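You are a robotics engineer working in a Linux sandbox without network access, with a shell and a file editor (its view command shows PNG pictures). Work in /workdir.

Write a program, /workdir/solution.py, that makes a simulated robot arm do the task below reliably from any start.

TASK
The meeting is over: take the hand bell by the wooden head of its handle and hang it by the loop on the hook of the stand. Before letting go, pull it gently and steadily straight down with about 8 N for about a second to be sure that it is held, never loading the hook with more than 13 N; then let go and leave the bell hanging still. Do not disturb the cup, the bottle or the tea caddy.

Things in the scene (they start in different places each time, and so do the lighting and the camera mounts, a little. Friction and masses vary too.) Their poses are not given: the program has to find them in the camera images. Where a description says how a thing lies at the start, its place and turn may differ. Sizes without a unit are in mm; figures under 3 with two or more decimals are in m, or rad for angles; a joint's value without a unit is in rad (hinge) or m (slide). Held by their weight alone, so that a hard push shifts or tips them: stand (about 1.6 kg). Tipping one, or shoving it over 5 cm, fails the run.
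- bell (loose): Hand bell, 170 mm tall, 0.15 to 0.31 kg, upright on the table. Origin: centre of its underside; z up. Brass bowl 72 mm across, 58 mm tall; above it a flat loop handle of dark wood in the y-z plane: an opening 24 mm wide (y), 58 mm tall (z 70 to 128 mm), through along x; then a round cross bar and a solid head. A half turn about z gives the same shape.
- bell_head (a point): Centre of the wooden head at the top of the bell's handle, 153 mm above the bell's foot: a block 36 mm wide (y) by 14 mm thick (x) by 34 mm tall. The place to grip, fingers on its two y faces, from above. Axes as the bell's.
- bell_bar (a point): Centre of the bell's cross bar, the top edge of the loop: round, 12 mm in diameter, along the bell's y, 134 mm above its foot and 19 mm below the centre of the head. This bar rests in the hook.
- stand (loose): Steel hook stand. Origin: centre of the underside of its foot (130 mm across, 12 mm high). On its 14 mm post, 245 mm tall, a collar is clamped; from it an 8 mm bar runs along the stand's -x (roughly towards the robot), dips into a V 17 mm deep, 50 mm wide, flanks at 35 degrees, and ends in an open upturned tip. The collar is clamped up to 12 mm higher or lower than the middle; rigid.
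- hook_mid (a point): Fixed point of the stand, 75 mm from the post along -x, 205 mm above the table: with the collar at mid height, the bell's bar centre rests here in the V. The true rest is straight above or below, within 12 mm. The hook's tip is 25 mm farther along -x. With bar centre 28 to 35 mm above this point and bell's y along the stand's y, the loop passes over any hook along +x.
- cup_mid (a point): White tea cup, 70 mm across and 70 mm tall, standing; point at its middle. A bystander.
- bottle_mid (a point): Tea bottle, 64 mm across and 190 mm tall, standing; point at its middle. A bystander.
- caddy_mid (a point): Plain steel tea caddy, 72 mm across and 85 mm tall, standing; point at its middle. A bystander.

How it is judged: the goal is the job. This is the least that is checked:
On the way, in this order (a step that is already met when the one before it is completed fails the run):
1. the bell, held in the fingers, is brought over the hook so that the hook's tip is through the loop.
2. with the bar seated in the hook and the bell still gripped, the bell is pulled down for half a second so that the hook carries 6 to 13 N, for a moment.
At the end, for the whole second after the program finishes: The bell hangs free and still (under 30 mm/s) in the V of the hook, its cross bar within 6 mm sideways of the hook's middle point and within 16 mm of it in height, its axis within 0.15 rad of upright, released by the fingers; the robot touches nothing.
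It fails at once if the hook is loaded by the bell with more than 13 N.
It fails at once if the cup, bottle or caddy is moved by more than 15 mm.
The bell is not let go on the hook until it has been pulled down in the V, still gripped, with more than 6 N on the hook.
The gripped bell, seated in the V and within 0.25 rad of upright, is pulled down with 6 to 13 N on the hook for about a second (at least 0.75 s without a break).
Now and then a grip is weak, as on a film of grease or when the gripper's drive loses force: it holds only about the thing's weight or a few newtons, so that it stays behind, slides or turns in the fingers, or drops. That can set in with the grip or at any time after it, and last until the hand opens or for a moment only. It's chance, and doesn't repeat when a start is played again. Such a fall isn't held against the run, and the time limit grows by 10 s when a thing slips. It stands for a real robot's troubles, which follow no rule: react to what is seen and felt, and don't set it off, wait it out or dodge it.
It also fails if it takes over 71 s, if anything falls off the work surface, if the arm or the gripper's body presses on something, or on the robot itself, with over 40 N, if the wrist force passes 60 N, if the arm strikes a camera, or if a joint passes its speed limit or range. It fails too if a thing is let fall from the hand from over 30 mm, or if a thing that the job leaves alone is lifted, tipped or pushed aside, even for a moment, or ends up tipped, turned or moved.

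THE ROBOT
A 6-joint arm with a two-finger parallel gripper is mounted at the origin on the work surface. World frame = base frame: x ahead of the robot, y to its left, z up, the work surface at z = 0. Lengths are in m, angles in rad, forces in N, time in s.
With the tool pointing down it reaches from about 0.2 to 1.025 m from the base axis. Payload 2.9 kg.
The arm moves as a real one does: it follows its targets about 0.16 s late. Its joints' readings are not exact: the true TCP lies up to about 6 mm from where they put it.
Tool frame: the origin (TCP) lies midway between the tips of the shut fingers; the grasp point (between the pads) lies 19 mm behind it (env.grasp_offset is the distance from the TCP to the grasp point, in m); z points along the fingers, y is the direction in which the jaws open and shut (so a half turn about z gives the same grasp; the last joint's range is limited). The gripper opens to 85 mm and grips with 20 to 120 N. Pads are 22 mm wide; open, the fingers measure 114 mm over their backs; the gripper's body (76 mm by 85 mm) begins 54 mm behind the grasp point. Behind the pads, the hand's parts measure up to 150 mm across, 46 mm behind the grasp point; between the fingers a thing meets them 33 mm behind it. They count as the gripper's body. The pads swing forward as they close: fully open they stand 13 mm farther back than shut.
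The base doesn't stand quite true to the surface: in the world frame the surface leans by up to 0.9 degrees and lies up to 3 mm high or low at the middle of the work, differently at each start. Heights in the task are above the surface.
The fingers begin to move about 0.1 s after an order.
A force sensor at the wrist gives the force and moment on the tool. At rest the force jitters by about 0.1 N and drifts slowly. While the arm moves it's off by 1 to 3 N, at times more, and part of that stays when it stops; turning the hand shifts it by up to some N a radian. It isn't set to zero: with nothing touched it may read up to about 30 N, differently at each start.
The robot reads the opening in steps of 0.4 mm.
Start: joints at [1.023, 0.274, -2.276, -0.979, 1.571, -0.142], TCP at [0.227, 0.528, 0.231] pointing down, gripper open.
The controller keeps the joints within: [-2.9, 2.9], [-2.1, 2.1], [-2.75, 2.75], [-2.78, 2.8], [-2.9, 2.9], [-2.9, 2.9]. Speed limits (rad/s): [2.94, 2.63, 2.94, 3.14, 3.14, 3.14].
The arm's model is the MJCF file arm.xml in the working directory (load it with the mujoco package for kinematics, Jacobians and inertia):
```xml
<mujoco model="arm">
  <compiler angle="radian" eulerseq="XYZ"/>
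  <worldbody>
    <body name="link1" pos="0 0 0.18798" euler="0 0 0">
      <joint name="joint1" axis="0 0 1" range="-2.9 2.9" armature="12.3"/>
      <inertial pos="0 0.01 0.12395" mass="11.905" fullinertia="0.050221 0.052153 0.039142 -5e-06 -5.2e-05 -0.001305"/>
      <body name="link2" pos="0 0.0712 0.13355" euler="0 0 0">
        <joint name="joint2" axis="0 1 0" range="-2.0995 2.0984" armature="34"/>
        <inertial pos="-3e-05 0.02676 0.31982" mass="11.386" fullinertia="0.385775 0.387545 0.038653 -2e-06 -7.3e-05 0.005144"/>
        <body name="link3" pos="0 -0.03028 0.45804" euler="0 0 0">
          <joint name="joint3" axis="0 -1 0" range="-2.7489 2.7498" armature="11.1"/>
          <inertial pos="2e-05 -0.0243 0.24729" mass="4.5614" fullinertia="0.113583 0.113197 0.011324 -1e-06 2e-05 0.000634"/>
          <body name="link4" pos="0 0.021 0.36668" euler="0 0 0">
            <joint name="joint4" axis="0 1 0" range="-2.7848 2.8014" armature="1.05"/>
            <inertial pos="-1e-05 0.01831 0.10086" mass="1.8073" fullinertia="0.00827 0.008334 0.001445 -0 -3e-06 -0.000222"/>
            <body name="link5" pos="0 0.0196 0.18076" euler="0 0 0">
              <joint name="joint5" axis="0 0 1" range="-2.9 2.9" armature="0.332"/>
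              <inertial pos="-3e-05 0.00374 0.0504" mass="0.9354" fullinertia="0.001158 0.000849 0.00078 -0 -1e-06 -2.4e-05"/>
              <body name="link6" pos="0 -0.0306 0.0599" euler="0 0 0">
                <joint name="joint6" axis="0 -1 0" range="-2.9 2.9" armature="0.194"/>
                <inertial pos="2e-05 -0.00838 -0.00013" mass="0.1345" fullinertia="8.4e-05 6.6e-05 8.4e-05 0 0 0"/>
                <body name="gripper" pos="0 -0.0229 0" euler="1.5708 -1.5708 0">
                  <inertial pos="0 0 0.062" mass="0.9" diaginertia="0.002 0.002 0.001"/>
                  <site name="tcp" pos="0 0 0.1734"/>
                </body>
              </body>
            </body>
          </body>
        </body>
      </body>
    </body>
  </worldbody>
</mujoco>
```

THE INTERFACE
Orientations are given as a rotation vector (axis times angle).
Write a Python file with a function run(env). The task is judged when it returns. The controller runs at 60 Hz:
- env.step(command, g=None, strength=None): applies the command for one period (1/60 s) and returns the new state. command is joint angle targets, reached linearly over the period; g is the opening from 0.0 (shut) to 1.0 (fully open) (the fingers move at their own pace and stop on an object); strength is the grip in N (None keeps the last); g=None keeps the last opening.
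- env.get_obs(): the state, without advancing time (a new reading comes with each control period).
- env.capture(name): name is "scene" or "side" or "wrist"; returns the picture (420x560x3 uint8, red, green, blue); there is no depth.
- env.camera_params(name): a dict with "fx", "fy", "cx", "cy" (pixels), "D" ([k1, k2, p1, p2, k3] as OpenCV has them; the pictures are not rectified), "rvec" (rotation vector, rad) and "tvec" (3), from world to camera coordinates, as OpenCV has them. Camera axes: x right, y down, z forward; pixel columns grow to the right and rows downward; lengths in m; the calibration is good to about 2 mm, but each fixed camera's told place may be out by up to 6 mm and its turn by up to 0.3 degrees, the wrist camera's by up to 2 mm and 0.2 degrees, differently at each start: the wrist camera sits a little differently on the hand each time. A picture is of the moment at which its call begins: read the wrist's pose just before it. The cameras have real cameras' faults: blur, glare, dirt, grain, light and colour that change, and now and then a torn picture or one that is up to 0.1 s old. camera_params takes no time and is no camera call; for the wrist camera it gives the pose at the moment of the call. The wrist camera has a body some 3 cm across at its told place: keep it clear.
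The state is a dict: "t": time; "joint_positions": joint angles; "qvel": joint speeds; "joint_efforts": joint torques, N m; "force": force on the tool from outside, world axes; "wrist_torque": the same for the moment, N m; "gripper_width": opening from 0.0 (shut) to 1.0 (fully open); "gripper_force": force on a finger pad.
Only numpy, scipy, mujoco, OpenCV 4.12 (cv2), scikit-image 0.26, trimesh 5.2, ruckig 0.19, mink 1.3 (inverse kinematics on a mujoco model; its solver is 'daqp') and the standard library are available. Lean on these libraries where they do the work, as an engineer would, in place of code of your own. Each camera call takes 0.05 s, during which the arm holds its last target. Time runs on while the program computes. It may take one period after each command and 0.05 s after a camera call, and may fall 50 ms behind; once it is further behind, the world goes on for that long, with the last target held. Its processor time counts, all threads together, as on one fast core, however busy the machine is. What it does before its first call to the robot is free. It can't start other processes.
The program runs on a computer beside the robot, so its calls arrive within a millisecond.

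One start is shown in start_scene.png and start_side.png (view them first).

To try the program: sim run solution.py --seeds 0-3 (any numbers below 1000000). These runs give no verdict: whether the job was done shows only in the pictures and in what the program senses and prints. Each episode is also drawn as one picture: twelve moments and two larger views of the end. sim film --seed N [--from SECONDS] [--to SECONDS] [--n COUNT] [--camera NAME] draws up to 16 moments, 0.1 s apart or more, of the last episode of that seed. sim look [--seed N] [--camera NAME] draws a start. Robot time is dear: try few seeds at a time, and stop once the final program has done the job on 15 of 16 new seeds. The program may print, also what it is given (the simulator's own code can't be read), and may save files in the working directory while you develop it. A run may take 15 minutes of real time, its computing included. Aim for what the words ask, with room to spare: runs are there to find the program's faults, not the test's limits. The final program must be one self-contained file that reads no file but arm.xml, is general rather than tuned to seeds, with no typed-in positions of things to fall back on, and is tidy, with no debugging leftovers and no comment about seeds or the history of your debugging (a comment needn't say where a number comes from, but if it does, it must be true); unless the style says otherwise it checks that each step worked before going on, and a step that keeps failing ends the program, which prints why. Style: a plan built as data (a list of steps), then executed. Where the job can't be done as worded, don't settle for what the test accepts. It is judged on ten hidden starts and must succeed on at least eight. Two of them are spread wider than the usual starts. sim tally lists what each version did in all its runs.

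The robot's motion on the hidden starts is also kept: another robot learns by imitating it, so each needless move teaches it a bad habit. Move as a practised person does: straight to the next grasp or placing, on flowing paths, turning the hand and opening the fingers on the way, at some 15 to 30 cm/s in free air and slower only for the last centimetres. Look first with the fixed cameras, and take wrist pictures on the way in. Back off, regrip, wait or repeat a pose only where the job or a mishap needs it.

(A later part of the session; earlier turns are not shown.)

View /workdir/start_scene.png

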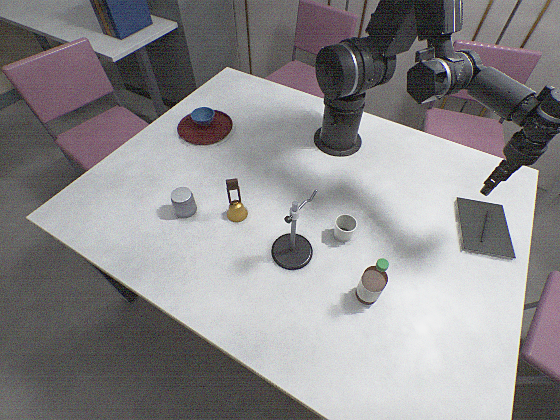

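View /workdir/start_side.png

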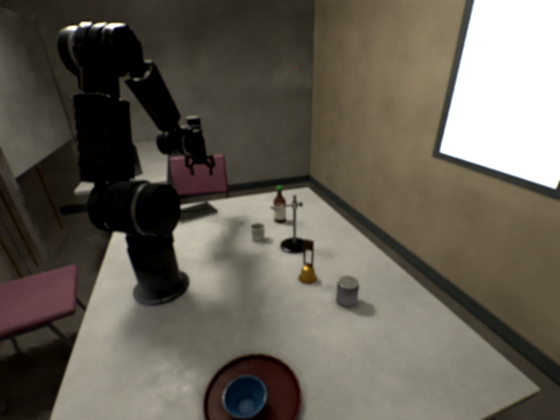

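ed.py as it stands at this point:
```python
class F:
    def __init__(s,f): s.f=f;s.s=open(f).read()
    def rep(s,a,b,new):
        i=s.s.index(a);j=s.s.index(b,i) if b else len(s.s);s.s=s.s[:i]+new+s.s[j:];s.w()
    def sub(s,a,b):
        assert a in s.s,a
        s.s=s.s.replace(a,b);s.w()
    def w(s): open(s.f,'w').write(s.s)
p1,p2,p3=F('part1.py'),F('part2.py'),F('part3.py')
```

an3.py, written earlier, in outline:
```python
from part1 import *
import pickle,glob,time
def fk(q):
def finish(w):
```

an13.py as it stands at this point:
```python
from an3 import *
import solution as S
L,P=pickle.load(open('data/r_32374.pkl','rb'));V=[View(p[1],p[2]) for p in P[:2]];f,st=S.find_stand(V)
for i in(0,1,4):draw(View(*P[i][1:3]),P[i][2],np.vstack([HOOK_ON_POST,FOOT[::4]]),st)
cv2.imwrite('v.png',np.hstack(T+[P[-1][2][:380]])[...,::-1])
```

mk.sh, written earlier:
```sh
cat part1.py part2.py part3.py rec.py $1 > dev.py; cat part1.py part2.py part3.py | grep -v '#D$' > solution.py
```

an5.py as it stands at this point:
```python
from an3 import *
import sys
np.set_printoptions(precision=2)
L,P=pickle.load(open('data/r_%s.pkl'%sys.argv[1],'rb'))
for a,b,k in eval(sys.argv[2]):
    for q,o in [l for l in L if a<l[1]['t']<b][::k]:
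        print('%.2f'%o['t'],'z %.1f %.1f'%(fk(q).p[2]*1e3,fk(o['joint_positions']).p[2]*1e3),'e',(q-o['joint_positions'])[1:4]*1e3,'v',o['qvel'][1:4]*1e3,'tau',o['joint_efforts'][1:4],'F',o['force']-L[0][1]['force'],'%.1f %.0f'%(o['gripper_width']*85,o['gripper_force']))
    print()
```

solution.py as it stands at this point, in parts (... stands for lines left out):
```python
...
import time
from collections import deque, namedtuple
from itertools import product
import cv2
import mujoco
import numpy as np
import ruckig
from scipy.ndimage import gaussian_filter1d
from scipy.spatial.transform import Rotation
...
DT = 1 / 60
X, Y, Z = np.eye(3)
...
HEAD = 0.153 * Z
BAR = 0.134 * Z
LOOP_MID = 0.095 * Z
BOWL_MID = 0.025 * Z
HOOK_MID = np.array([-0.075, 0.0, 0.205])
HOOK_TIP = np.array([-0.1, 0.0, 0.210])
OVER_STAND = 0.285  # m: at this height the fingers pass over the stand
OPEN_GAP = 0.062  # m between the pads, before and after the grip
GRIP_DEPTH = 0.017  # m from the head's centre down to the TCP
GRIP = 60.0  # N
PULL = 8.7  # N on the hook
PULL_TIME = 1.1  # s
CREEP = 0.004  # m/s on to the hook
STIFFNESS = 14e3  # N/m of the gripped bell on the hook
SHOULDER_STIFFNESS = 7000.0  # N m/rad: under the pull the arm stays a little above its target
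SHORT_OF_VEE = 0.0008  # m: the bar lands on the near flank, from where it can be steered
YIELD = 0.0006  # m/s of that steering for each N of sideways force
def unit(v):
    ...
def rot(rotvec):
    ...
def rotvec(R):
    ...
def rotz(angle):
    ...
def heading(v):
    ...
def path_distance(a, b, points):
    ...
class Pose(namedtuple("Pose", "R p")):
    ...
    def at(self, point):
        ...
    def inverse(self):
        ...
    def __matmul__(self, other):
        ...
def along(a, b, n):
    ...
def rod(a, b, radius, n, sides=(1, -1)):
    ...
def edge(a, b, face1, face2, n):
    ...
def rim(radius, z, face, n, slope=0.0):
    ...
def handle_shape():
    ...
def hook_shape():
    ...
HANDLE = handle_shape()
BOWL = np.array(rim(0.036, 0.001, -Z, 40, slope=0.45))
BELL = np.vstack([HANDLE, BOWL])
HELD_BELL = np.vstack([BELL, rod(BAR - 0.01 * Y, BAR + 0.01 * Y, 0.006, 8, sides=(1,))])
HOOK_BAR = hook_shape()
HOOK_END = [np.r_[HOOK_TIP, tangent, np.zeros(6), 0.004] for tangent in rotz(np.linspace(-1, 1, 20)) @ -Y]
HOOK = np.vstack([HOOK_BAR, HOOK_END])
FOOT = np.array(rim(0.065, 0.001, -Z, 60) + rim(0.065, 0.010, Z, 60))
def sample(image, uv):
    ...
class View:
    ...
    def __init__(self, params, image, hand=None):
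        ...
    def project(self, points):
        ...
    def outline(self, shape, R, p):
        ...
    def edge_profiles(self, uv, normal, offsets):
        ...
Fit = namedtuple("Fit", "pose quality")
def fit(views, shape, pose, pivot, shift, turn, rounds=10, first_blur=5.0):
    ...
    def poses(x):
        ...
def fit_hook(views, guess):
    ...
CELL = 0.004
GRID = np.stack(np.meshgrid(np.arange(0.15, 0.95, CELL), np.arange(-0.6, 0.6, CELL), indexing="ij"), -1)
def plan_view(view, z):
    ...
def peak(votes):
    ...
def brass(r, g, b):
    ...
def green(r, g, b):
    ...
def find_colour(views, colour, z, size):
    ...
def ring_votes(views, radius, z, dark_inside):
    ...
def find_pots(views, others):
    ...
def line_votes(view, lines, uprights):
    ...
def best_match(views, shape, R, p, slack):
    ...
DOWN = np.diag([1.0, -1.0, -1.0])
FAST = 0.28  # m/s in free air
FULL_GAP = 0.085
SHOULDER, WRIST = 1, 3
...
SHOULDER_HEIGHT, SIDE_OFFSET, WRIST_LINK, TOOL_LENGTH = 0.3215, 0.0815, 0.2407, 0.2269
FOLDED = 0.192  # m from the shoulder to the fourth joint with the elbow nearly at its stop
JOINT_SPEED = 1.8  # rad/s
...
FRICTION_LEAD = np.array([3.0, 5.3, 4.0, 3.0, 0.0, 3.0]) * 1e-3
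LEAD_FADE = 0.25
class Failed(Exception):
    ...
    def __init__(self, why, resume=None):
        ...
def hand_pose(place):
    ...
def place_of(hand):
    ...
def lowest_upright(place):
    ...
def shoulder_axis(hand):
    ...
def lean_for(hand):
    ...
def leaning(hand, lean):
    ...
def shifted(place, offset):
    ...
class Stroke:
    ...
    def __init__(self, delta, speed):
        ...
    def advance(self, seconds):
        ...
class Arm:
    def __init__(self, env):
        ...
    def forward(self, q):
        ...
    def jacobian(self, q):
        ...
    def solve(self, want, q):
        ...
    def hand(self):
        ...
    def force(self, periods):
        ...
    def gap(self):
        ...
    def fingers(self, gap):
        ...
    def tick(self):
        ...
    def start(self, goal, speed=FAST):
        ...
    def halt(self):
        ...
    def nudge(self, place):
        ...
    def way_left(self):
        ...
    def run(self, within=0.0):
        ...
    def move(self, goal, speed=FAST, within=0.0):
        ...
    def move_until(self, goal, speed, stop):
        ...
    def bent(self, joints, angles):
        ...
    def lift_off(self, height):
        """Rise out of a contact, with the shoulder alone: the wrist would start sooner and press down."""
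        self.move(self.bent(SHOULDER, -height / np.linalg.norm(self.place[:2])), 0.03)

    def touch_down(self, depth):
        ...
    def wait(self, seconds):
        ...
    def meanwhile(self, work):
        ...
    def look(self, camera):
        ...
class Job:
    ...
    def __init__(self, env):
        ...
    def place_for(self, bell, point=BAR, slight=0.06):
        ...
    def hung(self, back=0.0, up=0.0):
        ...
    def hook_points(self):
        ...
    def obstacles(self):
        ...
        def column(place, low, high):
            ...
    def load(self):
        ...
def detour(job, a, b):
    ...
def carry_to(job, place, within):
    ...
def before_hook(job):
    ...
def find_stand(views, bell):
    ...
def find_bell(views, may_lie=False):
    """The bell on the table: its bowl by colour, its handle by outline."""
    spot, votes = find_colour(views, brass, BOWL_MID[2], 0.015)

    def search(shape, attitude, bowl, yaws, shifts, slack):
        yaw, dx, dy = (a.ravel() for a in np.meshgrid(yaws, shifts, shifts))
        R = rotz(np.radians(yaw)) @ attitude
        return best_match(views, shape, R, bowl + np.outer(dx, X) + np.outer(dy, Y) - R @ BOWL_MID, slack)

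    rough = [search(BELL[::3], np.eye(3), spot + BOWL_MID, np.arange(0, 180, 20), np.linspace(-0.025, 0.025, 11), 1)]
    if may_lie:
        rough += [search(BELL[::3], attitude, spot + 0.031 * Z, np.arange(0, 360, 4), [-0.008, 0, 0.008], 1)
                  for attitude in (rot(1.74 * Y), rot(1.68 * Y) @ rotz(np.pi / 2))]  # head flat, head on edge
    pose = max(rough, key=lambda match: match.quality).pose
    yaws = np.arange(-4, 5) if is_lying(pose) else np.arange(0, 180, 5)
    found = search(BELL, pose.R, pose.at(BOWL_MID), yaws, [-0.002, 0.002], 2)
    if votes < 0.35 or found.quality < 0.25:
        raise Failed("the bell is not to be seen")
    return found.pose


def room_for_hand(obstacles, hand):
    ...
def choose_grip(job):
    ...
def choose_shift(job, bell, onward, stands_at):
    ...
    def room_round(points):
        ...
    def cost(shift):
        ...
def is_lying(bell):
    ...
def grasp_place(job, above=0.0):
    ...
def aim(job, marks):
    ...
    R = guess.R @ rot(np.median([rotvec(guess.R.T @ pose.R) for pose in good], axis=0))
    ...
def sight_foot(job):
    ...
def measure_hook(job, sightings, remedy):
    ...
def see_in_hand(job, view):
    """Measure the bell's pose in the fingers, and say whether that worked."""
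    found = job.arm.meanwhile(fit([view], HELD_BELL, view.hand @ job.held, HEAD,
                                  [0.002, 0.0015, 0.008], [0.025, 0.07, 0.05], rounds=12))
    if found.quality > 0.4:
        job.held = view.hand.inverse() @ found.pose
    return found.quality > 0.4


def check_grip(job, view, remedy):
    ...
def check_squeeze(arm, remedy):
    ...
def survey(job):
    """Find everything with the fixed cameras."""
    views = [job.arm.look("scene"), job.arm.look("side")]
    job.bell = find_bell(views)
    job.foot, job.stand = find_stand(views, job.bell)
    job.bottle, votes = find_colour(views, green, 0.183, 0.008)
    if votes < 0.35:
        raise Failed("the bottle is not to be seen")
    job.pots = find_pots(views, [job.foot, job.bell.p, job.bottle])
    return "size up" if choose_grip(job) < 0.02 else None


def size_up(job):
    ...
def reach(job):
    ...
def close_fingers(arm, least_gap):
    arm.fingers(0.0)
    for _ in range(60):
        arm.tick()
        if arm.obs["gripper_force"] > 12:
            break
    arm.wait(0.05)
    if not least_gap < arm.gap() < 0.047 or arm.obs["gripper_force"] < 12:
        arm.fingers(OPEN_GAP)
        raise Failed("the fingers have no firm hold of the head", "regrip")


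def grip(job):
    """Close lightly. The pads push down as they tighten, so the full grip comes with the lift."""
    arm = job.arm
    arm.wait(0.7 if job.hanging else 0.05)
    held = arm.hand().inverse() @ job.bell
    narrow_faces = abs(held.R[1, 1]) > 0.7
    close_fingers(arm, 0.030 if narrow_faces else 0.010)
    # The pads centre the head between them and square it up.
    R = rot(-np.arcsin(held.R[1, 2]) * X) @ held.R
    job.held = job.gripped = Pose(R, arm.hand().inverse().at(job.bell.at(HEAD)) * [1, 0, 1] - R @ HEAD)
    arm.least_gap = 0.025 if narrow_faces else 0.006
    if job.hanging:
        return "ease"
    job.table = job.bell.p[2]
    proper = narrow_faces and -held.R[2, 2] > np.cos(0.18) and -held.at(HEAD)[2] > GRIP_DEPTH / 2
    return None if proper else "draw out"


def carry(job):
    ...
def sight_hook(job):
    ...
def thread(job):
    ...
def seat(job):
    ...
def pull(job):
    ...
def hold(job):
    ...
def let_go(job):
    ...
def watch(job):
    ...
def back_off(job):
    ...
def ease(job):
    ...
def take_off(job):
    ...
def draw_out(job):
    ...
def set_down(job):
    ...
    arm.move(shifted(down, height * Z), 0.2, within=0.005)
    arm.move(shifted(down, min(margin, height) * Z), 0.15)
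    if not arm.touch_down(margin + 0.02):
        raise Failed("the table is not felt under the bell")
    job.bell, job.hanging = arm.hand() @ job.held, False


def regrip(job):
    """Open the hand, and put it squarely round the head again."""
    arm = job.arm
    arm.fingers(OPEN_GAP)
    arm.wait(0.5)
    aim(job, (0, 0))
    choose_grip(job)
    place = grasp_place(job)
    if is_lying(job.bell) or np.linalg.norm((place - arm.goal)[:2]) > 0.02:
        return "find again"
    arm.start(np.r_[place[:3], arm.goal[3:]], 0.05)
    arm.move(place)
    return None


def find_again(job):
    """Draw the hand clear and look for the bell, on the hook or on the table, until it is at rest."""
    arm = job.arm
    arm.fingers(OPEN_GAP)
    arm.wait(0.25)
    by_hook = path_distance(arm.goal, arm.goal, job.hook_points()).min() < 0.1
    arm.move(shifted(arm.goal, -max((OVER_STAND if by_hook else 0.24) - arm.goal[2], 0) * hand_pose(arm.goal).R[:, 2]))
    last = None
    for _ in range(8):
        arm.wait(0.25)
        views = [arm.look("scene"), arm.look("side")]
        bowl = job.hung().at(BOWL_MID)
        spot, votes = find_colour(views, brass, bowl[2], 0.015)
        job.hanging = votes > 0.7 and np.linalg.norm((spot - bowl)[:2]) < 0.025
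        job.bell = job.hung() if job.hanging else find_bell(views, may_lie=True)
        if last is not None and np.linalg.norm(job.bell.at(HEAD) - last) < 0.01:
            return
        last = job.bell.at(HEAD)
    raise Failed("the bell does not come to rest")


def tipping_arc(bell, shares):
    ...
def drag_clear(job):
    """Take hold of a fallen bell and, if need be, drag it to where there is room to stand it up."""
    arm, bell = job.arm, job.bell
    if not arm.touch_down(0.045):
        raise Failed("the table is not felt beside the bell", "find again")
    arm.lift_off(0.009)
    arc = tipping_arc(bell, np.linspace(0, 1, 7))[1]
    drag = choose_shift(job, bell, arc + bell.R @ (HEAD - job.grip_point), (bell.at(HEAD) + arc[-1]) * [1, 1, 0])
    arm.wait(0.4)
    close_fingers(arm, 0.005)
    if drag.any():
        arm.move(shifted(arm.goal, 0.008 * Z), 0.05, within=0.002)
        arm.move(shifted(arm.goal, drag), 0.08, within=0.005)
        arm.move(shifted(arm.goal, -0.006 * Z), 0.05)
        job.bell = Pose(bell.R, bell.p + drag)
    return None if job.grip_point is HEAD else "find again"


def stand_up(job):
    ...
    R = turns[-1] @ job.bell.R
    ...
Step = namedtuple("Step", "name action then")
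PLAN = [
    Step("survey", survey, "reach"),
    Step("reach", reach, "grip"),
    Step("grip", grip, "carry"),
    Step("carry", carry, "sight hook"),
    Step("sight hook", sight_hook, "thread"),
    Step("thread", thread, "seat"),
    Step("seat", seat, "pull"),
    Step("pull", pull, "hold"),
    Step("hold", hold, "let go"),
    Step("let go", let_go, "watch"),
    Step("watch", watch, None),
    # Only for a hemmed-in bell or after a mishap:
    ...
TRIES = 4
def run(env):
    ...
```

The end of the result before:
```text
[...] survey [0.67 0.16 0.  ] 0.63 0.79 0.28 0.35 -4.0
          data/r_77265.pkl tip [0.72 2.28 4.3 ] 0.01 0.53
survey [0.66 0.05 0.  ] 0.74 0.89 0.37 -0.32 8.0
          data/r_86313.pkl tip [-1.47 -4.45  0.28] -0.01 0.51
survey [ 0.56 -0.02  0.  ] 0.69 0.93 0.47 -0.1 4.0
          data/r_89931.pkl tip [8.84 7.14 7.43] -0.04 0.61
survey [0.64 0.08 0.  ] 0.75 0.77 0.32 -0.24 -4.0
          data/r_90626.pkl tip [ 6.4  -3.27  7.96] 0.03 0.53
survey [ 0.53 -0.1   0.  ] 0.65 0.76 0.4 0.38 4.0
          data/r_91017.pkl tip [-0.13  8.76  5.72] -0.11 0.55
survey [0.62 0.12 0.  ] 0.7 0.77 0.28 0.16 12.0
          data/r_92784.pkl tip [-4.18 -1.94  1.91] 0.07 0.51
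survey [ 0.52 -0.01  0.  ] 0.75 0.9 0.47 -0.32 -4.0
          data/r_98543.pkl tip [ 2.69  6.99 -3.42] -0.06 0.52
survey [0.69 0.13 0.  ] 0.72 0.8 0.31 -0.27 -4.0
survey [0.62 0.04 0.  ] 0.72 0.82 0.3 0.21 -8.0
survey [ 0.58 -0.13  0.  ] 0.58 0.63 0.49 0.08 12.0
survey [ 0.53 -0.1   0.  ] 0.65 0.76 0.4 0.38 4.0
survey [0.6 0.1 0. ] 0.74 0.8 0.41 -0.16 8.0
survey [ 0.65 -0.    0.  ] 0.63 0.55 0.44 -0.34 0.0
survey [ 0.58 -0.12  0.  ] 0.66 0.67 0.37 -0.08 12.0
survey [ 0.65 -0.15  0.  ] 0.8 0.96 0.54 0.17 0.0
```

```bash
cd /workdir; python - <<'E'
from ed import *
p3.rep("def regrip","def find_again",'''def regrip(job):
    """Open the hand, and put it squarely round the head again; after a large turn, check once more."""
    arm = job.arm
    arm.fingers(OPEN_GAP)
    arm.wait(0.4)
    aim(job, (0, 0))
    choose_grip(job)
    place = grasp_place(job)
    change = np.abs(place - arm.goal)
    if is_lying(job.bell) or change[:2].max() > 0.02:
        return "find again"
    arm.start(np.r_[place[:3], arm.goal[3:]], 0.05)
    arm.move(place)
    return "regrip" if change[3:].max() > 0.25 else None


''')
p3.sub('''    arm.wait(0.7 if job.hanging else 0.05)
    held = arm.hand().inverse() @ job.bell
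    narrow_faces = abs(held.R[1, 1]) > 0.7
    close_fingers(arm, 0.030 if narrow_faces else 0.010)
''','''    arm.wait(0.5 if job.hanging else 0.05)
    if job.hanging:  # close while rising, to spare the hook that push
        arm.start(arm.bent(SHOULDER, -0.012), 0.02)
    narrow_faces = abs(job.held.R[1, 1]) > 0.7
    close_fingers(arm, 0.030 if narrow_faces else 0.010)
    held = arm.hand().inverse() @ job.bell
''')
p3.sub('''    arm.fingers(0.0)
    for _ in range(60):''','''    arm.fingers(0.0)
    for _ in range(round(0.7 / DT)):''')
p3.rep("TRIES = 4",None,'''MOST_TRIES = 6


def run(env):
    job = Job(env)
    steps = {step.name: step for step in PLAN}
    tries = dict.fromkeys(steps, 0)
    name, why = PLAN[0].name, "the bell cannot be gripped properly"
    while name:
        tries[name] += 1
        if tries[name] > MOST_TRIES:
            print(f"giving up after {MOST_TRIES} tries of '{name}': {why}")
            return
        try:
            name = steps[name].action(job) or steps[name].then
        except Failed as failure:
            job.arm.halt()
            why = str(failure)
            print(f"{job.arm.obs['t']:.1f} s, {name}: {why}")
            name = failure.resume or name
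    print("the bell hangs still on the hook")
''')
E
sh mk.sh; sim run dev.py --seeds 106 | grep -v -E 'drawn'; sh mk.sh t_drop.py;  sim run dev.py --seeds 12,14,16,17 | grep -v -E ' (foot|bell) \[|drawn|survey'
```

```text
seed 106: ran (21.61 s, 0.42 s of it while the program computed)
  peaks (forces smoothed over 0.04 s; joint_speed as a share of its limit): {'wrist_N': 13.47, 'joint_speed': 0.37}
  printed:
    find [ 474. -192.    0.] 0.84 0.67 [0. 0. 1.] [0. 0. 1.]
    survey [ 0.58 -0.12  0.  ] 0.66 0.66 0.36 -0.08 12.0
    choose 25.68 0.15 [ 0.47 -0.21  0.14 -0.87  0.    0.  ]
    choose 25.68 0.15 [ 0.47 -0.21  0.14 -0.87  0.    0.  ]
    3.91 bell [5.15 2.49 1.84] [ 0.02 -0.01 -0.05] 0.67
    4.11 bell [5.01 2.83 0.87] [ 0.02 -0.01 -0.05] 0.68
    4.29 bell [4.94 2.97 0.71] [ 0.02 -0.01 -0.05] 0.7
    5.42 grip 35.74 21.24 [-1.38  0.08  9.64]
    6.1 s, carry: the bell slipped out of the fingers
    find [ 470. -192.    0.] 0.85 0.61 [0. 0. 1.] [0. 0. 1.]
    find [ 470. -192.    0.] 0.85 0.66 [0. 0. 1.] [0. 0. 1.]
    choose 31.64 0.15 [ 0.46 -0.21  0.14 -0.87  0.    0.  ]
    8.68 bell [6.86 7.45 0.56] [ 0.02 -0.01 -0.05] 0.68
    8.88 bell [6.69 7.6  0.2 ] [ 0.02 -0.01 -0.05] 0.71
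    9.06 bell [6.72 7.21 1.36] [ 0.02 -0.01 -0.05] 0.72
    10.19 grip 35.74 21.49 [-0.36  0.19  0.91]
    12.79 held [-1.05  0.21  2.98] [-0.75 -0.    3.7 ] 0.69 34.98 60.8
    12.92 hook [0.27 0.41 0.32] [ 5.43  1.44 -1.25] [-0.12 -5.95  3.8 ] 0.5
    17.06 contact 2.77 [-0.61 -0.06 -2.14]
    18.68 [0.2  0.7  8.05]
    pulled for 1.1 s with 7.7 to 8.6 N on the hook
    20.31 still [0.39 0.31] [ 0.14 -0.42 -2.86] [ 0.01 -0.01 -0.  ] 0.7
    the bell hangs still on the hook
    tag 32374
1 run
seed 12: ran (52.43 s, 1.13 s of it while the program computed)
  peaks (forces smoothed over 0.04 s; joint_speed as a share of its limit): {'wrist_N': 42.21, 'joint_speed': 0.57}
  printed:
    find [ 562. -264.    0.] 0.87 0.75 [0. 0. 1.] [0. 0. 1.]
    choose 103.03 0.15 [ 0.56 -0.27  0.14  1.92  0.    0.  ]
    choose 103.03 0.15 [ 0.56 -0.27  0.14  1.92  0.    0.  ]
    5.37 grip 37.26 19.64 [0.26 1.39 4.72]
    inject carry 6.3667
    7.0 s, carry: the bell slipped out of the fingers
    find [ 610. -240.    0.] 0.85 0.34 [ 0.77 -0.62 -0.17] [-0.99  0.   -0.17]
    find [ 610. -240.    0.] 0.86 0.35 [ 0.79 -0.59 -0.17] [-0.99  0.   -0.17]
    choose 14.03 0.15 [ 0.7  -0.32  0.   -0.65  0.    0.  ]
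    14.6 drag [40.  0.  0.] 11.99 [ 699.94 -328.06   12.96]
    15.07 grip 61.97 12.94 [0.06 0.01 0.1 ]
    15.1 s, drag clear: the fingers have no firm hold of the head
    15.6 s, regrip: the wrist camera does not find the bell
    find [ 610. -240.    0.] 0.85 0.33 [ 0.79 -0.59 -0.17] [-0.99  0.   -0.17]
    find [ 610. -240.    0.] 0.87 0.35 [ 0.79 -0.59 -0.17] [-0.99  0.   -0.17]
    choose 14.03 0.15 [ 0.7  -0.32  0.   -0.65  0.    0.  ]
    22.96 drag [40.  0.  0.] 12.04 [ 699.39 -326.2     9.54]
    23.42 grip 61.97 12.4 [-0.03 -0.09  0.1 ]
    23.4 s, drag clear: the fingers have no firm hold of the head
    choose 23.8 0.15 [ 0.71 -0.32  0.   -0.66  0.    0.  ]
    find [ 610. -240.    0.] 0.87 0.34 [ 0.77 -0.62 -0.17] [-0.99  0.   -0.17]
    find [ 606. -244.    0.] 0.84 0.33 [ 0.78 -0.61 -0.17] [-0.99  0.   -0.17]
    choose 9.75 0.15 [ 0.7  -0.33  0.   -0.66  0.    0.  ]
    31.54 drag [40.  0.  0.] 12.02 [ 698.66 -325.43   11.53]
    32.01 grip 61.97 12.24 [0.12 0.   0.01]
    32.0 s, drag clear: the fingers have no firm hold of the head
    choose 26.06 0.15 [ 0.71 -0.31  0.01 -0.72  0.    0.  ]
    find [ 610. -240.    0.] 0.86 0.34 [ 0.79 -0.59 -0.17] [-0.99  0.   -0.17]
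    find [ 610. -240.    0.] 0.85 0.33 [ 0.77 -0.62 -0.17] [-0.99  0.   -0.17]
    choose 13.07 0.15 [ 0.7  -0.33  0.   -0.68  0.    0.  ]
    39.61 drag [40.  0.  0.] 11.94 [ 699.67 -324.69    7.32]
    40.08 grip 61.97 13.27 [0.07 0.02 0.  ]
    40.1 s, drag clear: the fingers have no firm hold of the head
    choose 27.71 0.15 [ 0.71 -0.31  0.   -0.77  0.    0.  ]
    find [ 610. -240.    0.] 0.86 0.34 [ 0.79 -0.59 -0.17] [-0.99  0.   -0.17]
    find [ 610. -240.    0.] 0.85 0.33 [ 0.77 -0.62 -0.17] [-0.99  0.   -0.17]
    choose 13.07 0.15 [ 0.7  -0.33  0.   -0.68  0.    0.  ]
    47.63 drag [40.  0.  0.] 11.96 [ 699.26 -324.87    7.61]
    48.1 grip 61.97 12.84 [0.17 0.1  0.07]
    48.1 s, drag clear: the fingers have no firm hold of the head
    choose 27.49 0.15 [ 0.71 -0.31  0.   -0.77  0.    0.  ]
    find [ 610. -240.    0.] 0.86 0.34 [ 0.77 -0.62 -0.17] [-0.99  0.   -0.17]
    find [ 610. -240.    0.] 0.85 0.33 [ 0.79 -0.59 -0.17] [-0.99  0.   -0.17]
    giving up after 6 tries of 'reach': the fingers have no firm hold of the head
    tag 61668
seed 14: ran (27.77 s, 0.44 s of it while the program computed)
  peaks (forces smoothed over 0.04 s; joint_speed as a share of its limit): {'wrist_N': 6.63, 'joint_speed': 0.29}
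  printed:
    find [ 574. -104.    0.] 0.94 0.66 [0. 0. 1.] [0. 0. 1.]
    choose 57.13 0.15 [ 0.57 -0.11  0.14 -0.35  0.    0.  ]
    choose 57.13 0.15 [ 0.57 -0.11  0.14 -0.35  0.    0.  ]
    5.22 grip 37.26 19.57 [-0.49  0.33  5.17]
    inject carry 6.225
    6.8 s, sight hook: the bell slipped out of the fingers
    find [510. -76.   0.] 0.92 0.6 [0. 0. 1.] [0. 0. 1.]
    find [510. -76.   0.] 0.92 0.6 [0. 0. 1.] [0. 0. 1.]
    choose 16.59 0.15 [ 0.51 -0.08  0.14 -0.26  0.    0.  ]
    11.3 grip 36.88 19.28 [-0.7   0.29  5.73]
    13.77 held [-0.17  0.66  0.65] [-0.6   0.    3.06] 0.61 34.98 58.67
    13.88 hook [0.48 0.29 0.61] [ 3.09 -6.12 -0.4 ] [  0.6  -12.43  15.41] 0.48
    15.7 s, seat: injected drop on hook
    choose inf 0.15 [0.54 0.01 0.21 0.28 0.   0.  ]
    19.47 grip 35.36 23.14 [-0.01  0.06 -2.39]
    20.43 held [-0.02  0.44  2.4 ] [0.24 0.   3.99] 0.58 34.98 59.83
    hook regrip max [0.90915261 0.82621877 1.30532547]
    23.2 contact 2.25 [-0.68 -0.26 -0.09]
    24.9 [0.38 0.81 8.52]
    pulled for 1.1 s with 7.9 to 9.0 N on the hook
    26.37 still [0.11 0.2 ] [ 0.17 -0.79 -1.31] [ 0.   -0.01  0.02] 0.58
    the bell hangs still on the hook
    tag 60180
seed 16: ran (50.76 s, 1.16 s of it while the program computed)
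  peaks (forces smoothed over 0.04 s; joint_speed as a share of its limit): {'wrist_N': 17.62, 'joint_speed': 0.52}
  printed:
    find [ 526. -268.    0.] 0.59 0.55 [0. 0. 1.] [0. 0. 1.]
    choose 84.18 0.15 [ 0.53 -0.24  0.14  0.61  0.    0.  ]
    choose 84.18 0.15 [ 0.53 -0.24  0.14  0.61  0.    0.  ]
    5.62 grip 36.12 18.86 [-0.37 -0.01  5.32]
    inject carry 6.625
    7.2 s, sight hook: the bell slipped out of the fingers
    find [430. -92.   0.] 0.57 0.59 [-0.67  0.74 -0.11] [-0.    0.99 -0.11]
    find [430. -92.   0.] 0.57 0.41 [-0.67  0.74 -0.11] [-0.    0.99 -0.11]
    choose 75.71 0.15 [ 0.35  0.    0.01 -0.84  0.3   0.  ]
    16.96 drag [ 35.   -60.62   0.  ] 11.77 [349.96  -7.86  26.23]
    17.86 grip 13.31 24.9 [-0.06 -0.05  0.19]
    22.99 stood 13.69 5.88
    23.6 s, regrip: the wrist camera does not find the bell
    find [ 526. -240.    0.] 0.55 0.56 [0. 0. 1.] [0. 0. 1.]
    find [ 526. -240.    0.] 0.55 0.58 [0. 0. 1.] [0. 0. 1.]
    choose 55.66 0.15 [ 0.54 -0.22  0.14  0.52  0.    0.  ]
    28.52 grip 36.88 19.66 [-0.08 -0.32  3.52]
    31.04 held [ 0.95  0.1  -0.44] [-0.21  0.    2.62] 0.64 34.98 59.27
    31.16 hook [0.42 0.19 0.67] [ 3.09 -7.37  1.75] [ 0.23 -6.59  8.72] 0.49
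    32.8 s, seat: injected drop on hook
    find [618. -36.   0.] 0.49 0.34 [ 0.43 -0.89 -0.17] [-0.99  0.   -0.17]
    find [618. -32.   0.] 0.49 0.33 [ 0.43 -0.89 -0.17] [-0.99  0.   -0.17]
    choose -12.61 0.15 [ 0.68 -0.14  0.    2.02 -0.3   0.  ]
    38.3 s, reach: the wrist camera does not find the bell
    find [618. -32.   0.] 0.49 0.31 [ 0.43 -0.89 -0.17] [-0.99  0.   -0.17]
    find [618. -32.   0.] 0.49 0.32 [ 0.43 -0.89 -0.17] [-0.99  0.   -0.17]
    choose -12.61 0.15 [ 0.68 -0.14  0.    2.02 -0.3   0.  ]
    42.7 s, reach: the wrist camera does not find the bell
    find [618. -32.   0.] 0.49 0.31 [ 0.43 -0.89 -0.17] [-0.99  0.   -0.17]
    find [622. -24.   0.] 0.49 0.29 [ 0.45 -0.88 -0.17] [-0.99  0.   -0.17]
    choose -13.0 0.15 [ 0.68 -0.14  0.    2.04 -0.3   0.  ]
    47.1 s, reach: the wrist camera does not find the bell
    find [618. -32.   0.] 0.49 0.31 [ 0.43 -0.89 -0.17] [-0.99  0.   -0.17]
    find [618. -32.   0.] 0.49 0.31 [ 0.43 -0.89 -0.17] [-0.99  0.   -0.17]
    giving up after 6 tries of 'reach': the wrist camera does not find the bell
    tag 28724
seed 17: ran (68.6 s, 0.87 s of it while the program computed)
  peaks (forces smoothed over 0.04 s; joint_speed as a share of its limit): {'wrist_N': 21.12, 'joint_speed': 0.58}
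  printed:
    find [ 402. -292.    0.] 0.93 0.59 [0. 0. 1.] [0. 0. 1.]
    choose 46.28 0.15 [ 0.4  -0.29  0.14 -0.79  0.    0.  ]
    choose 46.28 0.15 [ 0.4  -0.29  0.14 -0.79  0.    0.  ]
    5.29 grip 35.36 23.67 [-2.7   0.37 11.83]
    inject carry 6.2917
    6.9 s, sight hook: the bell slipped out of the fingers
    find [ 490. -168.    0.] 0.96 0.56 [ 0.74  0.67 -0.11] [-0.    0.99 -0.11]
    find [ 490. -168.    0.] 0.96 0.56 [ 0.74  0.67 -0.11] [-0.    0.99 -0.11]
    choose 21.52 0.1 [ 0.55 -0.11  0.02 -2.41  0.3   0.  ]
    19.2 s, drag clear: the table is not felt beside the bell
    find [ 490. -168.    0.] 0.96 0.56 [ 0.74  0.67 -0.11] [-0.    0.99 -0.11]
    find [ 490. -168.    0.] 0.96 0.56 [ 0.74  0.67 -0.11] [-0.    0.99 -0.11]
    choose 21.52 0.1 [ 0.55 -0.11  0.02 -2.41  0.3   0.  ]
    30.05 drag [-60.62  35.     0.  ] 7.24 [599.18 -75.89  23.99]
    30.98 grip 6.84 19.94 [-0.02 -0.38  0.42]
    find [ 430. -132.    0.] 0.96 0.72 [ 0.8   0.58 -0.11] [-0.    0.99 -0.11]
    find [ 430. -132.    0.] 0.96 0.72 [ 0.8   0.58 -0.11] [-0.    0.99 -0.11]
    choose 13.88 0.15 [ 0.54 -0.05  0.01 -2.51  0.3   0.  ]
    42.78 drag [0. 0. 0.] 8.26 [544.46 -48.16  22.52]
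    43.67 grip 13.69 19.59 [ 0.47 -1.54  0.79]
    47.25 stood 13.69 6.53
    choose 94.66 0.15 [ 0.37 -0.16  0.14 -0.92  0.14 -0.  ]
    find [ 370. -156.    0.] 0.93 0.76 [0. 0. 1.] [0. 0. 1.]
    find [ 370. -156.    0.] 0.93 0.8 [0. 0. 1.] [0. 0. 1.]
    choose 94.26 0.15 [ 0.37 -0.16  0.14 -0.96  0.14  0.  ]
    52.92 grip 35.36 21.27 [-1.91 -0.99 11.97]
    55.42 held [0.65 0.05 4.62] [ 0.96 -0.    4.32] 0.69 34.98 60.02
    55.5 hook [0.94 0.07 1.11] [ 3.6  -3.32 -0.99] [-0.13 -3.81 -4.45] 0.57
    57.1 s, seat: injected drop on hook
    choose inf 0.15 [ 0.6  -0.12  0.2  -0.1   0.    0.  ]
    60.97 grip 35.36 26.53 [-0.06  0.02 -2.61]
    61.92 held [-0.42  0.02  2.22] [ 0.04 -0.    2.96] 0.61 34.98 60.95
    hook regrip max [0.16192638 0.46381064 2.39761824]
    64.12 contact 1.7 [-0.65 -0.36  2.14]
    65.7 [0.31 0.49 8.5 ]
    pulled for 1.1 s with 7.7 to 9.0 N on the hook
    67.17 still [0.11 0.25] [ 0.15 -0.6   0.78] [ 0.01 -0.01  0.01] 0.65
    the bell hangs still on the hook
    tag 76260
4 run
```

```bash
cd /workdir; cat > an13.py <<'E'
from an3 import *
import solution as S
L,P=pickle.load(open('data/r_28724.pkl','rb'));a=[P[0][2],P[1][2],P[-3][2]]
V=[View(p[1],p[2]) for p in P[:2]];b=S.find_bell(V)
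L,P=pickle.load(open('data/r_61668.pkl','rb'));c=[P[0][2],P[7][2],P[9][2]]
cv2.imwrite('v.png',np.vstack([np.hstack(a),np.hstack(c)])[...,::-1])
np.set_printoptions(precision=2)
for fn in sorted(glob.glob('data/r_*')):
    L,P=pickle.load(open(fn,'rb'));V=[View(p[1],p[2]) for p in P[:2]];b=S.find_bell(V);k=np.linalg.norm(GRID-b.p[:2],axis=-1)<.02
    print(fn,*[-np.diff(np.median(plan_view(v,.025)[k],0)) for v in V],[round(float(find_colour([v],green,.183,.008)[1]),2) for v in V])
E
python an13.py
```

View /workdir/v.png

```text
data/r_01559.pkl [0.19 0.41] [0.36 1.41] [0.89, 1.0]
data/r_06840.pkl [0.17 0.4 ] [0.29 0.92] [0.9, 0.98]
data/r_08551.pkl [0.21 0.46] [0.46 1.36] [0.91, 0.99]
data/r_28724.pkl [0.06 0.03] [0.26 0.77] [0.89, 0.99]
data/r_29157.pkl [0.18 0.45] [0.21 0.43] [0.67, 0.97]
data/r_31720.pkl [0.18 0.47] [0.28 0.83] [0.9, 0.99]
data/r_32374.pkl [0.02 0.04] [0.3  1.02] [0.91, 0.92]
data/r_32420.pkl [0.17 0.43] [0.25 1.07] [0.89, 1.0]
data/r_46324.pkl [0.18 0.44] [0.35 1.82] [0.91, 1.0]
data/r_46916.pkl [0.2  0.39] [0.3  0.87] [0.9, 0.53]
data/r_53186.pkl [0.17 0.38] [0.32 0.92] [0.91, 0.93]
data/r_60180.pkl [0.19 0.46] [0.26 0.8 ] [0.92, 0.99]
data/r_61668.pkl [0.18 0.29] [0.31 0.85] [0.91, 0.99]
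data/r_68339.pkl [0.17 0.39] [0.26 0.87] [0.91, 0.98]
data/r_75743.pkl [0.19 0.44] [0.32 1.48] [0.9, 0.99]
data/r_76260.pkl [0.2  0.43] [0.34 0.95] [0.9, 0.99]
data/r_77265.pkl [0.21 0.38] [0.37 1.18] [0.9, 0.97]
data/r_86313.pkl [0.21 0.46] [0.33 0.96] [0.89, 0.99]
data/r_89931.pkl [0.18 0.45] [0.29 0.95] [0.9, 0.99]
data/r_90626.pkl [0.16 0.41] [0.21 0.86] [0.93, 0.99]
data/r_91017.pkl [0.01 0.03] [0.31 0.9 ] [0.8, 0.98]
data/r_92784.pkl [0.18 0.45] [0.25 0.64] [0.91, 0.98]
data/r_98543.pkl [0.18 0.43] [0.25 0.63] [0.91, 0.99]
```

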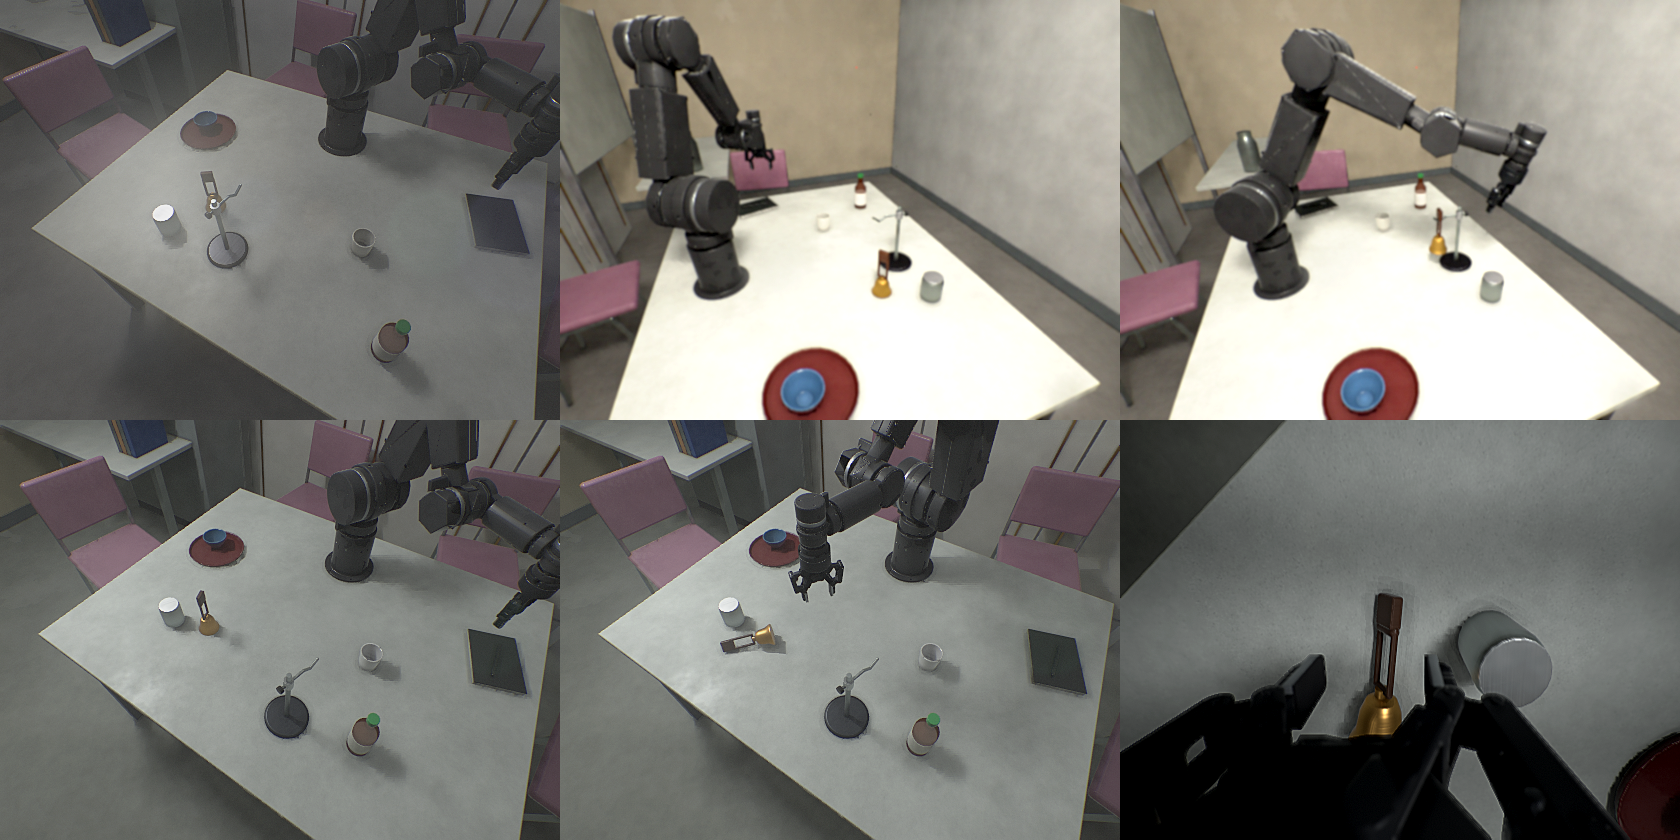

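```bash
cd /workdir; python - <<'E'
from ed import *
p2.sub('''        self.move(self.bent(SHOULDER, -height / np.linalg.norm(self.place[:2])), 0.03)
''','''        resting = self.hand().p[2]
        self.start(self.bent(SHOULDER, -height / np.linalg.norm(self.place[:2])), 0.03)
        for _ in range(round(0.8 / DT)):
            self.tick()
            if self.hand().p[2] > resting + 0.0004:
                break
            self.lead[SHOULDER] = -2 * FRICTION_LEAD[SHOULDER]  # kept up until the joint has come free
        self.run()
''')
p3.sub("    rough = [search(BELL[::3], np.eye(3), spot + BOWL_MID, np.arange(0, 180, 20), np.linspace(-0.025, 0.025, 11), 1)]",
"""    cells = 5 if votes > 0.85 else 9  # a partly hidden bowl gives a poorer place
    rough = [search(BELL[::3], np.eye(3), spot + BOWL_MID, np.arange(0, 180, 20), 0.005 * np.arange(-cells, cells + 1), 1)]""")
p3.sub("np.arange(0, 360, 4), [-0.008, 0, 0.008], 1)","np.arange(0, 360, 4), 0.008 * np.arange(-2, 3), 1)")
p3.sub('''    if votes < 0.35 or found.quality < 0.25:
        raise Failed("the bell is not to be seen")
    return found.pose
''','''    return found
''')
p3.sub('''    job.bell = find_bell(views)
''','''    job.bell, quality = find_bell(views)
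    if quality < 0.25:
        raise Failed("the bell is not to be seen")
''')
p3.rep("        bowl = job.hung().at(BOWL_MID)","        if last is not None",'''        on_hook = best_match(views, BELL, job.hung().R[None], job.hung().p[None], 4)
        on_table = find_bell(views, may_lie=True)
        P('hung?',on_hook.quality,on_table.quality)#D
        job.hanging = on_hook.quality > on_table.quality
        job.bell, quality = on_hook if job.hanging else on_table
        if quality < 0.25:
            raise Failed("the bell is not to be seen")
''')
p3.sub("arm.touch_down(0.045)","arm.touch_down(0.06)")
E
sh mk.sh t_drop.py; cat > an14.py <<'E'
from an3 import *
import solution as S
for tag in('28724','60180','76260','32420'):
    L,P=pickle.load(open('data/r_%s.pkl'%tag,'rb'));V=[View(p[1],p[2]) for p in P[:2]];f,st=S.find_stand(V,S.find_bell(V).pose)
    I=[i for i,p in enumerate(P) if p[0]=='wrist' and p[3]['gripper_force']>30 and -.22<st.inverse().at(fk(p[3]['joint_positions']).p)[0]<-.12][-3:]
    W=[View(*P[i][1:3]) for i in I];ft=finish(fit(W,FOOT,Pose(st.R,f),0*Z,[.008,.008,.005],0*Z,6)).pose.p;h=finish(fit_hook(W,Pose(st.R,ft+st.p*Z))).pose
    for i in range(3,len(P)):
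        if P[i][0]=='scene':
            V=[View(*P[k][1:3]) for k in(i,i+1)];print(tag,round(P[i][3]['t']),'%.2f %.2f'%(best_match(V,BELL,h.R[None],h.at(HOOK_MID-BAR)[None],4).quality,S.find_bell(V,True).quality),end=' | ')
    print()
E
python an14.py; sim run dev.py --seeds 12,16,18 | grep -v -E ' (foot|bell) \[|drawn|survey|find \['
```

```text
28724 8 -0.00 0.59 | 28724 9 -0.01 0.41 | 28724 25 0.02 0.56 | 28724 25 0.02 0.58 | 28724 34 0.43 0.33 | 28724 34 0.45 0.33 | 28724 40 0.44 0.31 | 28724 40 0.44 0.32 | 28724 44 0.44 0.31 | 28724 45 0.39 0.29 | 28724 49 0.44 0.31 | 28724 49 0.45 0.31 | 
60180 8 0.04 0.60 | 60180 8 0.04 0.60 | 60180 17 0.56 0.33 | 60180 17 0.57 0.35 | 
76260 8 0.02 0.56 | 76260 8 0.01 0.56 | 76260 21 0.01 0.56 | 76260 22 0.02 0.56 | 76260 35 -0.02 0.72 | 76260 35 -0.02 0.72 | 76260 49 -0.03 0.76 | 76260 50 -0.04 0.80 | 76260 58 0.53 0.50 | 76260 59 0.54 0.49 | 
32420 6 -0.02 0.64 | 32420 6 -0.02 0.65 | 32420 16 -0.02 0.76 | 32420 17 -0.02 0.76 | 32420 26 0.75 0.39 | 32420 26 0.69 0.23 | 
seed 12: ran (63.52 s, 1.88 s of it while the program computed)
  peaks (forces smoothed over 0.04 s; joint_speed as a share of its limit): {'wrist_N': 19.37, 'joint_speed': 0.57}
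  printed:
    choose 103.03 0.15 [ 0.56 -0.27  0.14  1.92  0.    0.  ]
    choose 103.03 0.15 [ 0.56 -0.27  0.14  1.92  0.    0.  ]
    5.38 grip 37.26 19.62 [0.28 1.36 5.15]
    inject carry 6.375
    7.0 s, carry: the bell slipped out of the fingers
    hung? 0.02 0.34
    hung? -0.03 0.39
    choose 14.28 0.1 [ 0.65 -0.29  0.01 -0.82 -0.3   0.  ]
    15.82 drag [40.  0.  0.] 13.14 [ 690.87 -327.96    9.67]
    16.64 grip 16.35 0.18 [ 0.33  0.35 -0.32]
    16.6 s, drag clear: the fingers have no firm hold of the head
    choose 10.41 0.1 [ 0.65 -0.29  0.02 -0.79  0.    0.  ]
    hung? -0.03 0.46
    hung? -0.04 0.45
    choose 13.67 0.1 [ 0.65 -0.29  0.02 -0.8  -0.3   0.  ]
    26.59 drag [40.  0.  0.] 13.67 [ 689.16 -334.62   21.09]
    27.52 grip 7.22 20.72 [0.14 0.07 0.99]
    hung? -0.02 0.58
    hung? -0.0 0.6
    choose 26.59 0.15 [ 0.72 -0.34  0.01 -0.89  0.    0.  ]
    37.37 drag [0. 0. 0.] 12.59 [ 731.49 -332.02   15.43]
    38.27 grip 13.69 19.8 [-0.13  0.2   1.76]
    41.85 stood 13.69 6.75
    choose 148.82 0.15 [ 0.61 -0.19  0.14  0.75  0.    0.  ]
    choose 150.16 0.15 [ 0.61 -0.19  0.15  0.75  0.    0.  ]
    45.28 grip 35.74 20.33 [-0.23  0.08  0.2 ]
    48.58 held [-0.02  0.64  2.3 ] [-0.07  0.    2.25] 0.62 34.98 60.47
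    48.72 hook [0.46 0.08 0.19] [2.44 2.47 2.63] [-3.09  2.26  8.21] 0.54
    50.4 s, seat: injected drop on hook
    hung? 0.53 0.33
    hung? 0.53 0.33
    choose inf 0.15 [ 0.61  0.15  0.21 -0.25  0.    0.  ]
    54.66 grip 35.36 26.08 [-0.13 -0.44 -3.38]
    55.61 held [-0.54  0.26  2.87] [-0.35  0.    4.14] 0.58 34.98 59.95
    hook regrip max [0.49892194 0.36657598 0.42863239]
    58.91 contact 2.75 [-0.76  0.38 -2.05]
    60.49 [ 0.44 -0.66  8.77]
    pulled for 1.1 s with 8.0 to 9.5 N on the hook
    62.11 still [0.17 0.22] [-0.04  0.79 -3.16] [-0.   -0.01 -0.01] 0.62
    the bell hangs still on the hook
    tag 61668
seed 16: ran (57.51 s, 2.06 s of it while the program computed)
  peaks (forces smoothed over 0.04 s; joint_speed as a share of its limit): {'wrist_N': 30.26, 'joint_speed': 0.44}
  printed:
    choose 84.18 0.15 [ 0.53 -0.24  0.14  0.61  0.    0.  ]
    choose 84.18 0.15 [ 0.53 -0.24  0.14  0.61  0.    0.  ]
    5.76 grip 36.12 19.38 [-0.17 -0.47  4.67]
    inject carry 6.7583
    7.4 s, sight hook: the bell slipped out of the fingers
    hung? -0.0 0.37
    hung? -0.0 0.37
    choose 79.65 0.1 [ 0.36 -0.08  0.01 -0.61  0.3  -0.  ]
    18.17 drag [ 20.   -34.64   0.  ] 10.45 [312.82 -52.46  23.4 ]
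    19.05 grip 15.59 19.44 [-0.4   0.2  -0.09]
    hung? -0.0 0.56
    hung? -0.01 0.55
    hung? -0.0 0.55
    choose 81.38 0.15 [ 0.34 -0.07  0.01 -0.54  0.3   0.  ]
    30.42 drag [ 35.   -60.62   0.  ] 17.07 [337.51 -75.71  26.77]
    31.32 grip 13.31 24.98 [-0.13 -0.24  1.34]
    36.46 stood 13.69 6.2
    choose 99.86 0.15 [ 0.54 -0.24  0.15 -1.9   0.    0.  ]
    choose 100.87 0.15 [ 0.54 -0.24  0.15 -1.87  0.    0.  ]
    39.72 grip 35.74 21.22 [-0.55  0.76 10.53]
    42.84 held [0.62 0.18 3.19] [ 0.55 -0.    2.66] 0.66 34.98 47.4
    42.99 hook [0.68 0.45 1.11] [ 3.   -7.23  1.94] [ 0.23 -6.47  7.92] 0.48
    44.7 s, seat: injected drop on hook
    hung? 0.47 0.34
    hung? 0.46 0.33
    choose inf 0.15 [ 0.58 -0.1   0.22 -0.12  0.    0.  ]
    48.88 grip 35.36 25.52 [-0.16 -0.04 -2.7 ]
    49.85 held [-0.51  0.13  2.81] [-0.38  0.    4.27] 0.62 34.98 60.08
    hook regrip max [0.07006564 0.62641541 0.80577467]
    52.85 contact 2.47 [-0.61  0.15 -0.96]
    54.5 [0.25 0.42 8.45]
    pulled for 1.1 s with 7.8 to 9.0 N on the hook
    56.12 still [0.27 0.24] [ 0.05  0.01 -2.56] [-0.01 -0.   -0.  ] 0.64
    the bell hangs still on the hook
    tag 28724
seed 18: ran (40.81 s, 1.14 s of it while the program computed)
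  peaks (forces smoothed over 0.04 s; joint_speed as a share of its limit): {'wrist_N': 19.82, 'joint_speed': 0.57}
  printed:
    choose 196.68 0.15 [ 0.4  -0.2   0.14  0.61  0.    0.  ]
    choose 196.68 0.15 [ 0.4  -0.2   0.14  0.61  0.    0.  ]
    4.94 grip 35.36 23.43 [-2.01  1.23 11.77]
    inject carry 5.9417
    6.6 s, carry: the bell slipped out of the fingers
    hung? 0.07 0.71
    hung? 0.08 0.69
    choose 27.28 0.15 [ 0.53 -0.29  0.01 -1.01  0.    0.  ]
    15.22 drag [0. 0. 0.] 7.55 [ 527.55 -291.75   15.61]
    16.11 grip 13.69 20.19 [-2.26 -1.6   0.69]
    19.69 stood 13.69 6.14
    choose 153.04 0.15 [ 0.41 -0.14  0.14  0.64  0.    0.  ]
    choose 153.8 0.15 [ 0.41 -0.14  0.14  0.65  0.    0.  ]
    23.08 grip 35.36 23.03 [-2.74  2.24 16.9 ]
    25.76 held [1.01 0.76 2.84] [0.68 0.   3.49] 0.54 34.98 59.99
    25.89 hook [0.38 0.11 0.85] [-0.21 -2.54  4.84] [-4.92  0.19  9.28] 0.46
    27.5 s, seat: injected drop on hook
    hung? 0.59 0.28
    hung? 0.6 0.3
    choose inf 0.15 [ 0.57  0.04  0.23 -0.33  0.    0.  ]
    31.78 grip 35.36 25.38 [ 0.03 -0.12 -3.24]
    32.75 held [-0.63  0.38  4.15] [-0.25 -0.    4.43] 0.49 34.98 60.03
    hook regrip max [0.29196198 1.05285899 0.2900089 ]
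    35.93 contact 2.63 [-0.78  0.39 -1.65]
    37.78 [ 0.1  -0.54  9.14]
    pulled for 1.1 s with 8.2 to 9.7 N on the hook
    39.42 still [0.73 0.12] [ 0.21  0.64 -3.14] [ 0.01 -0.02  0.01] 0.49
    the bell hangs still on the hook
    tag 88569
3 run
```

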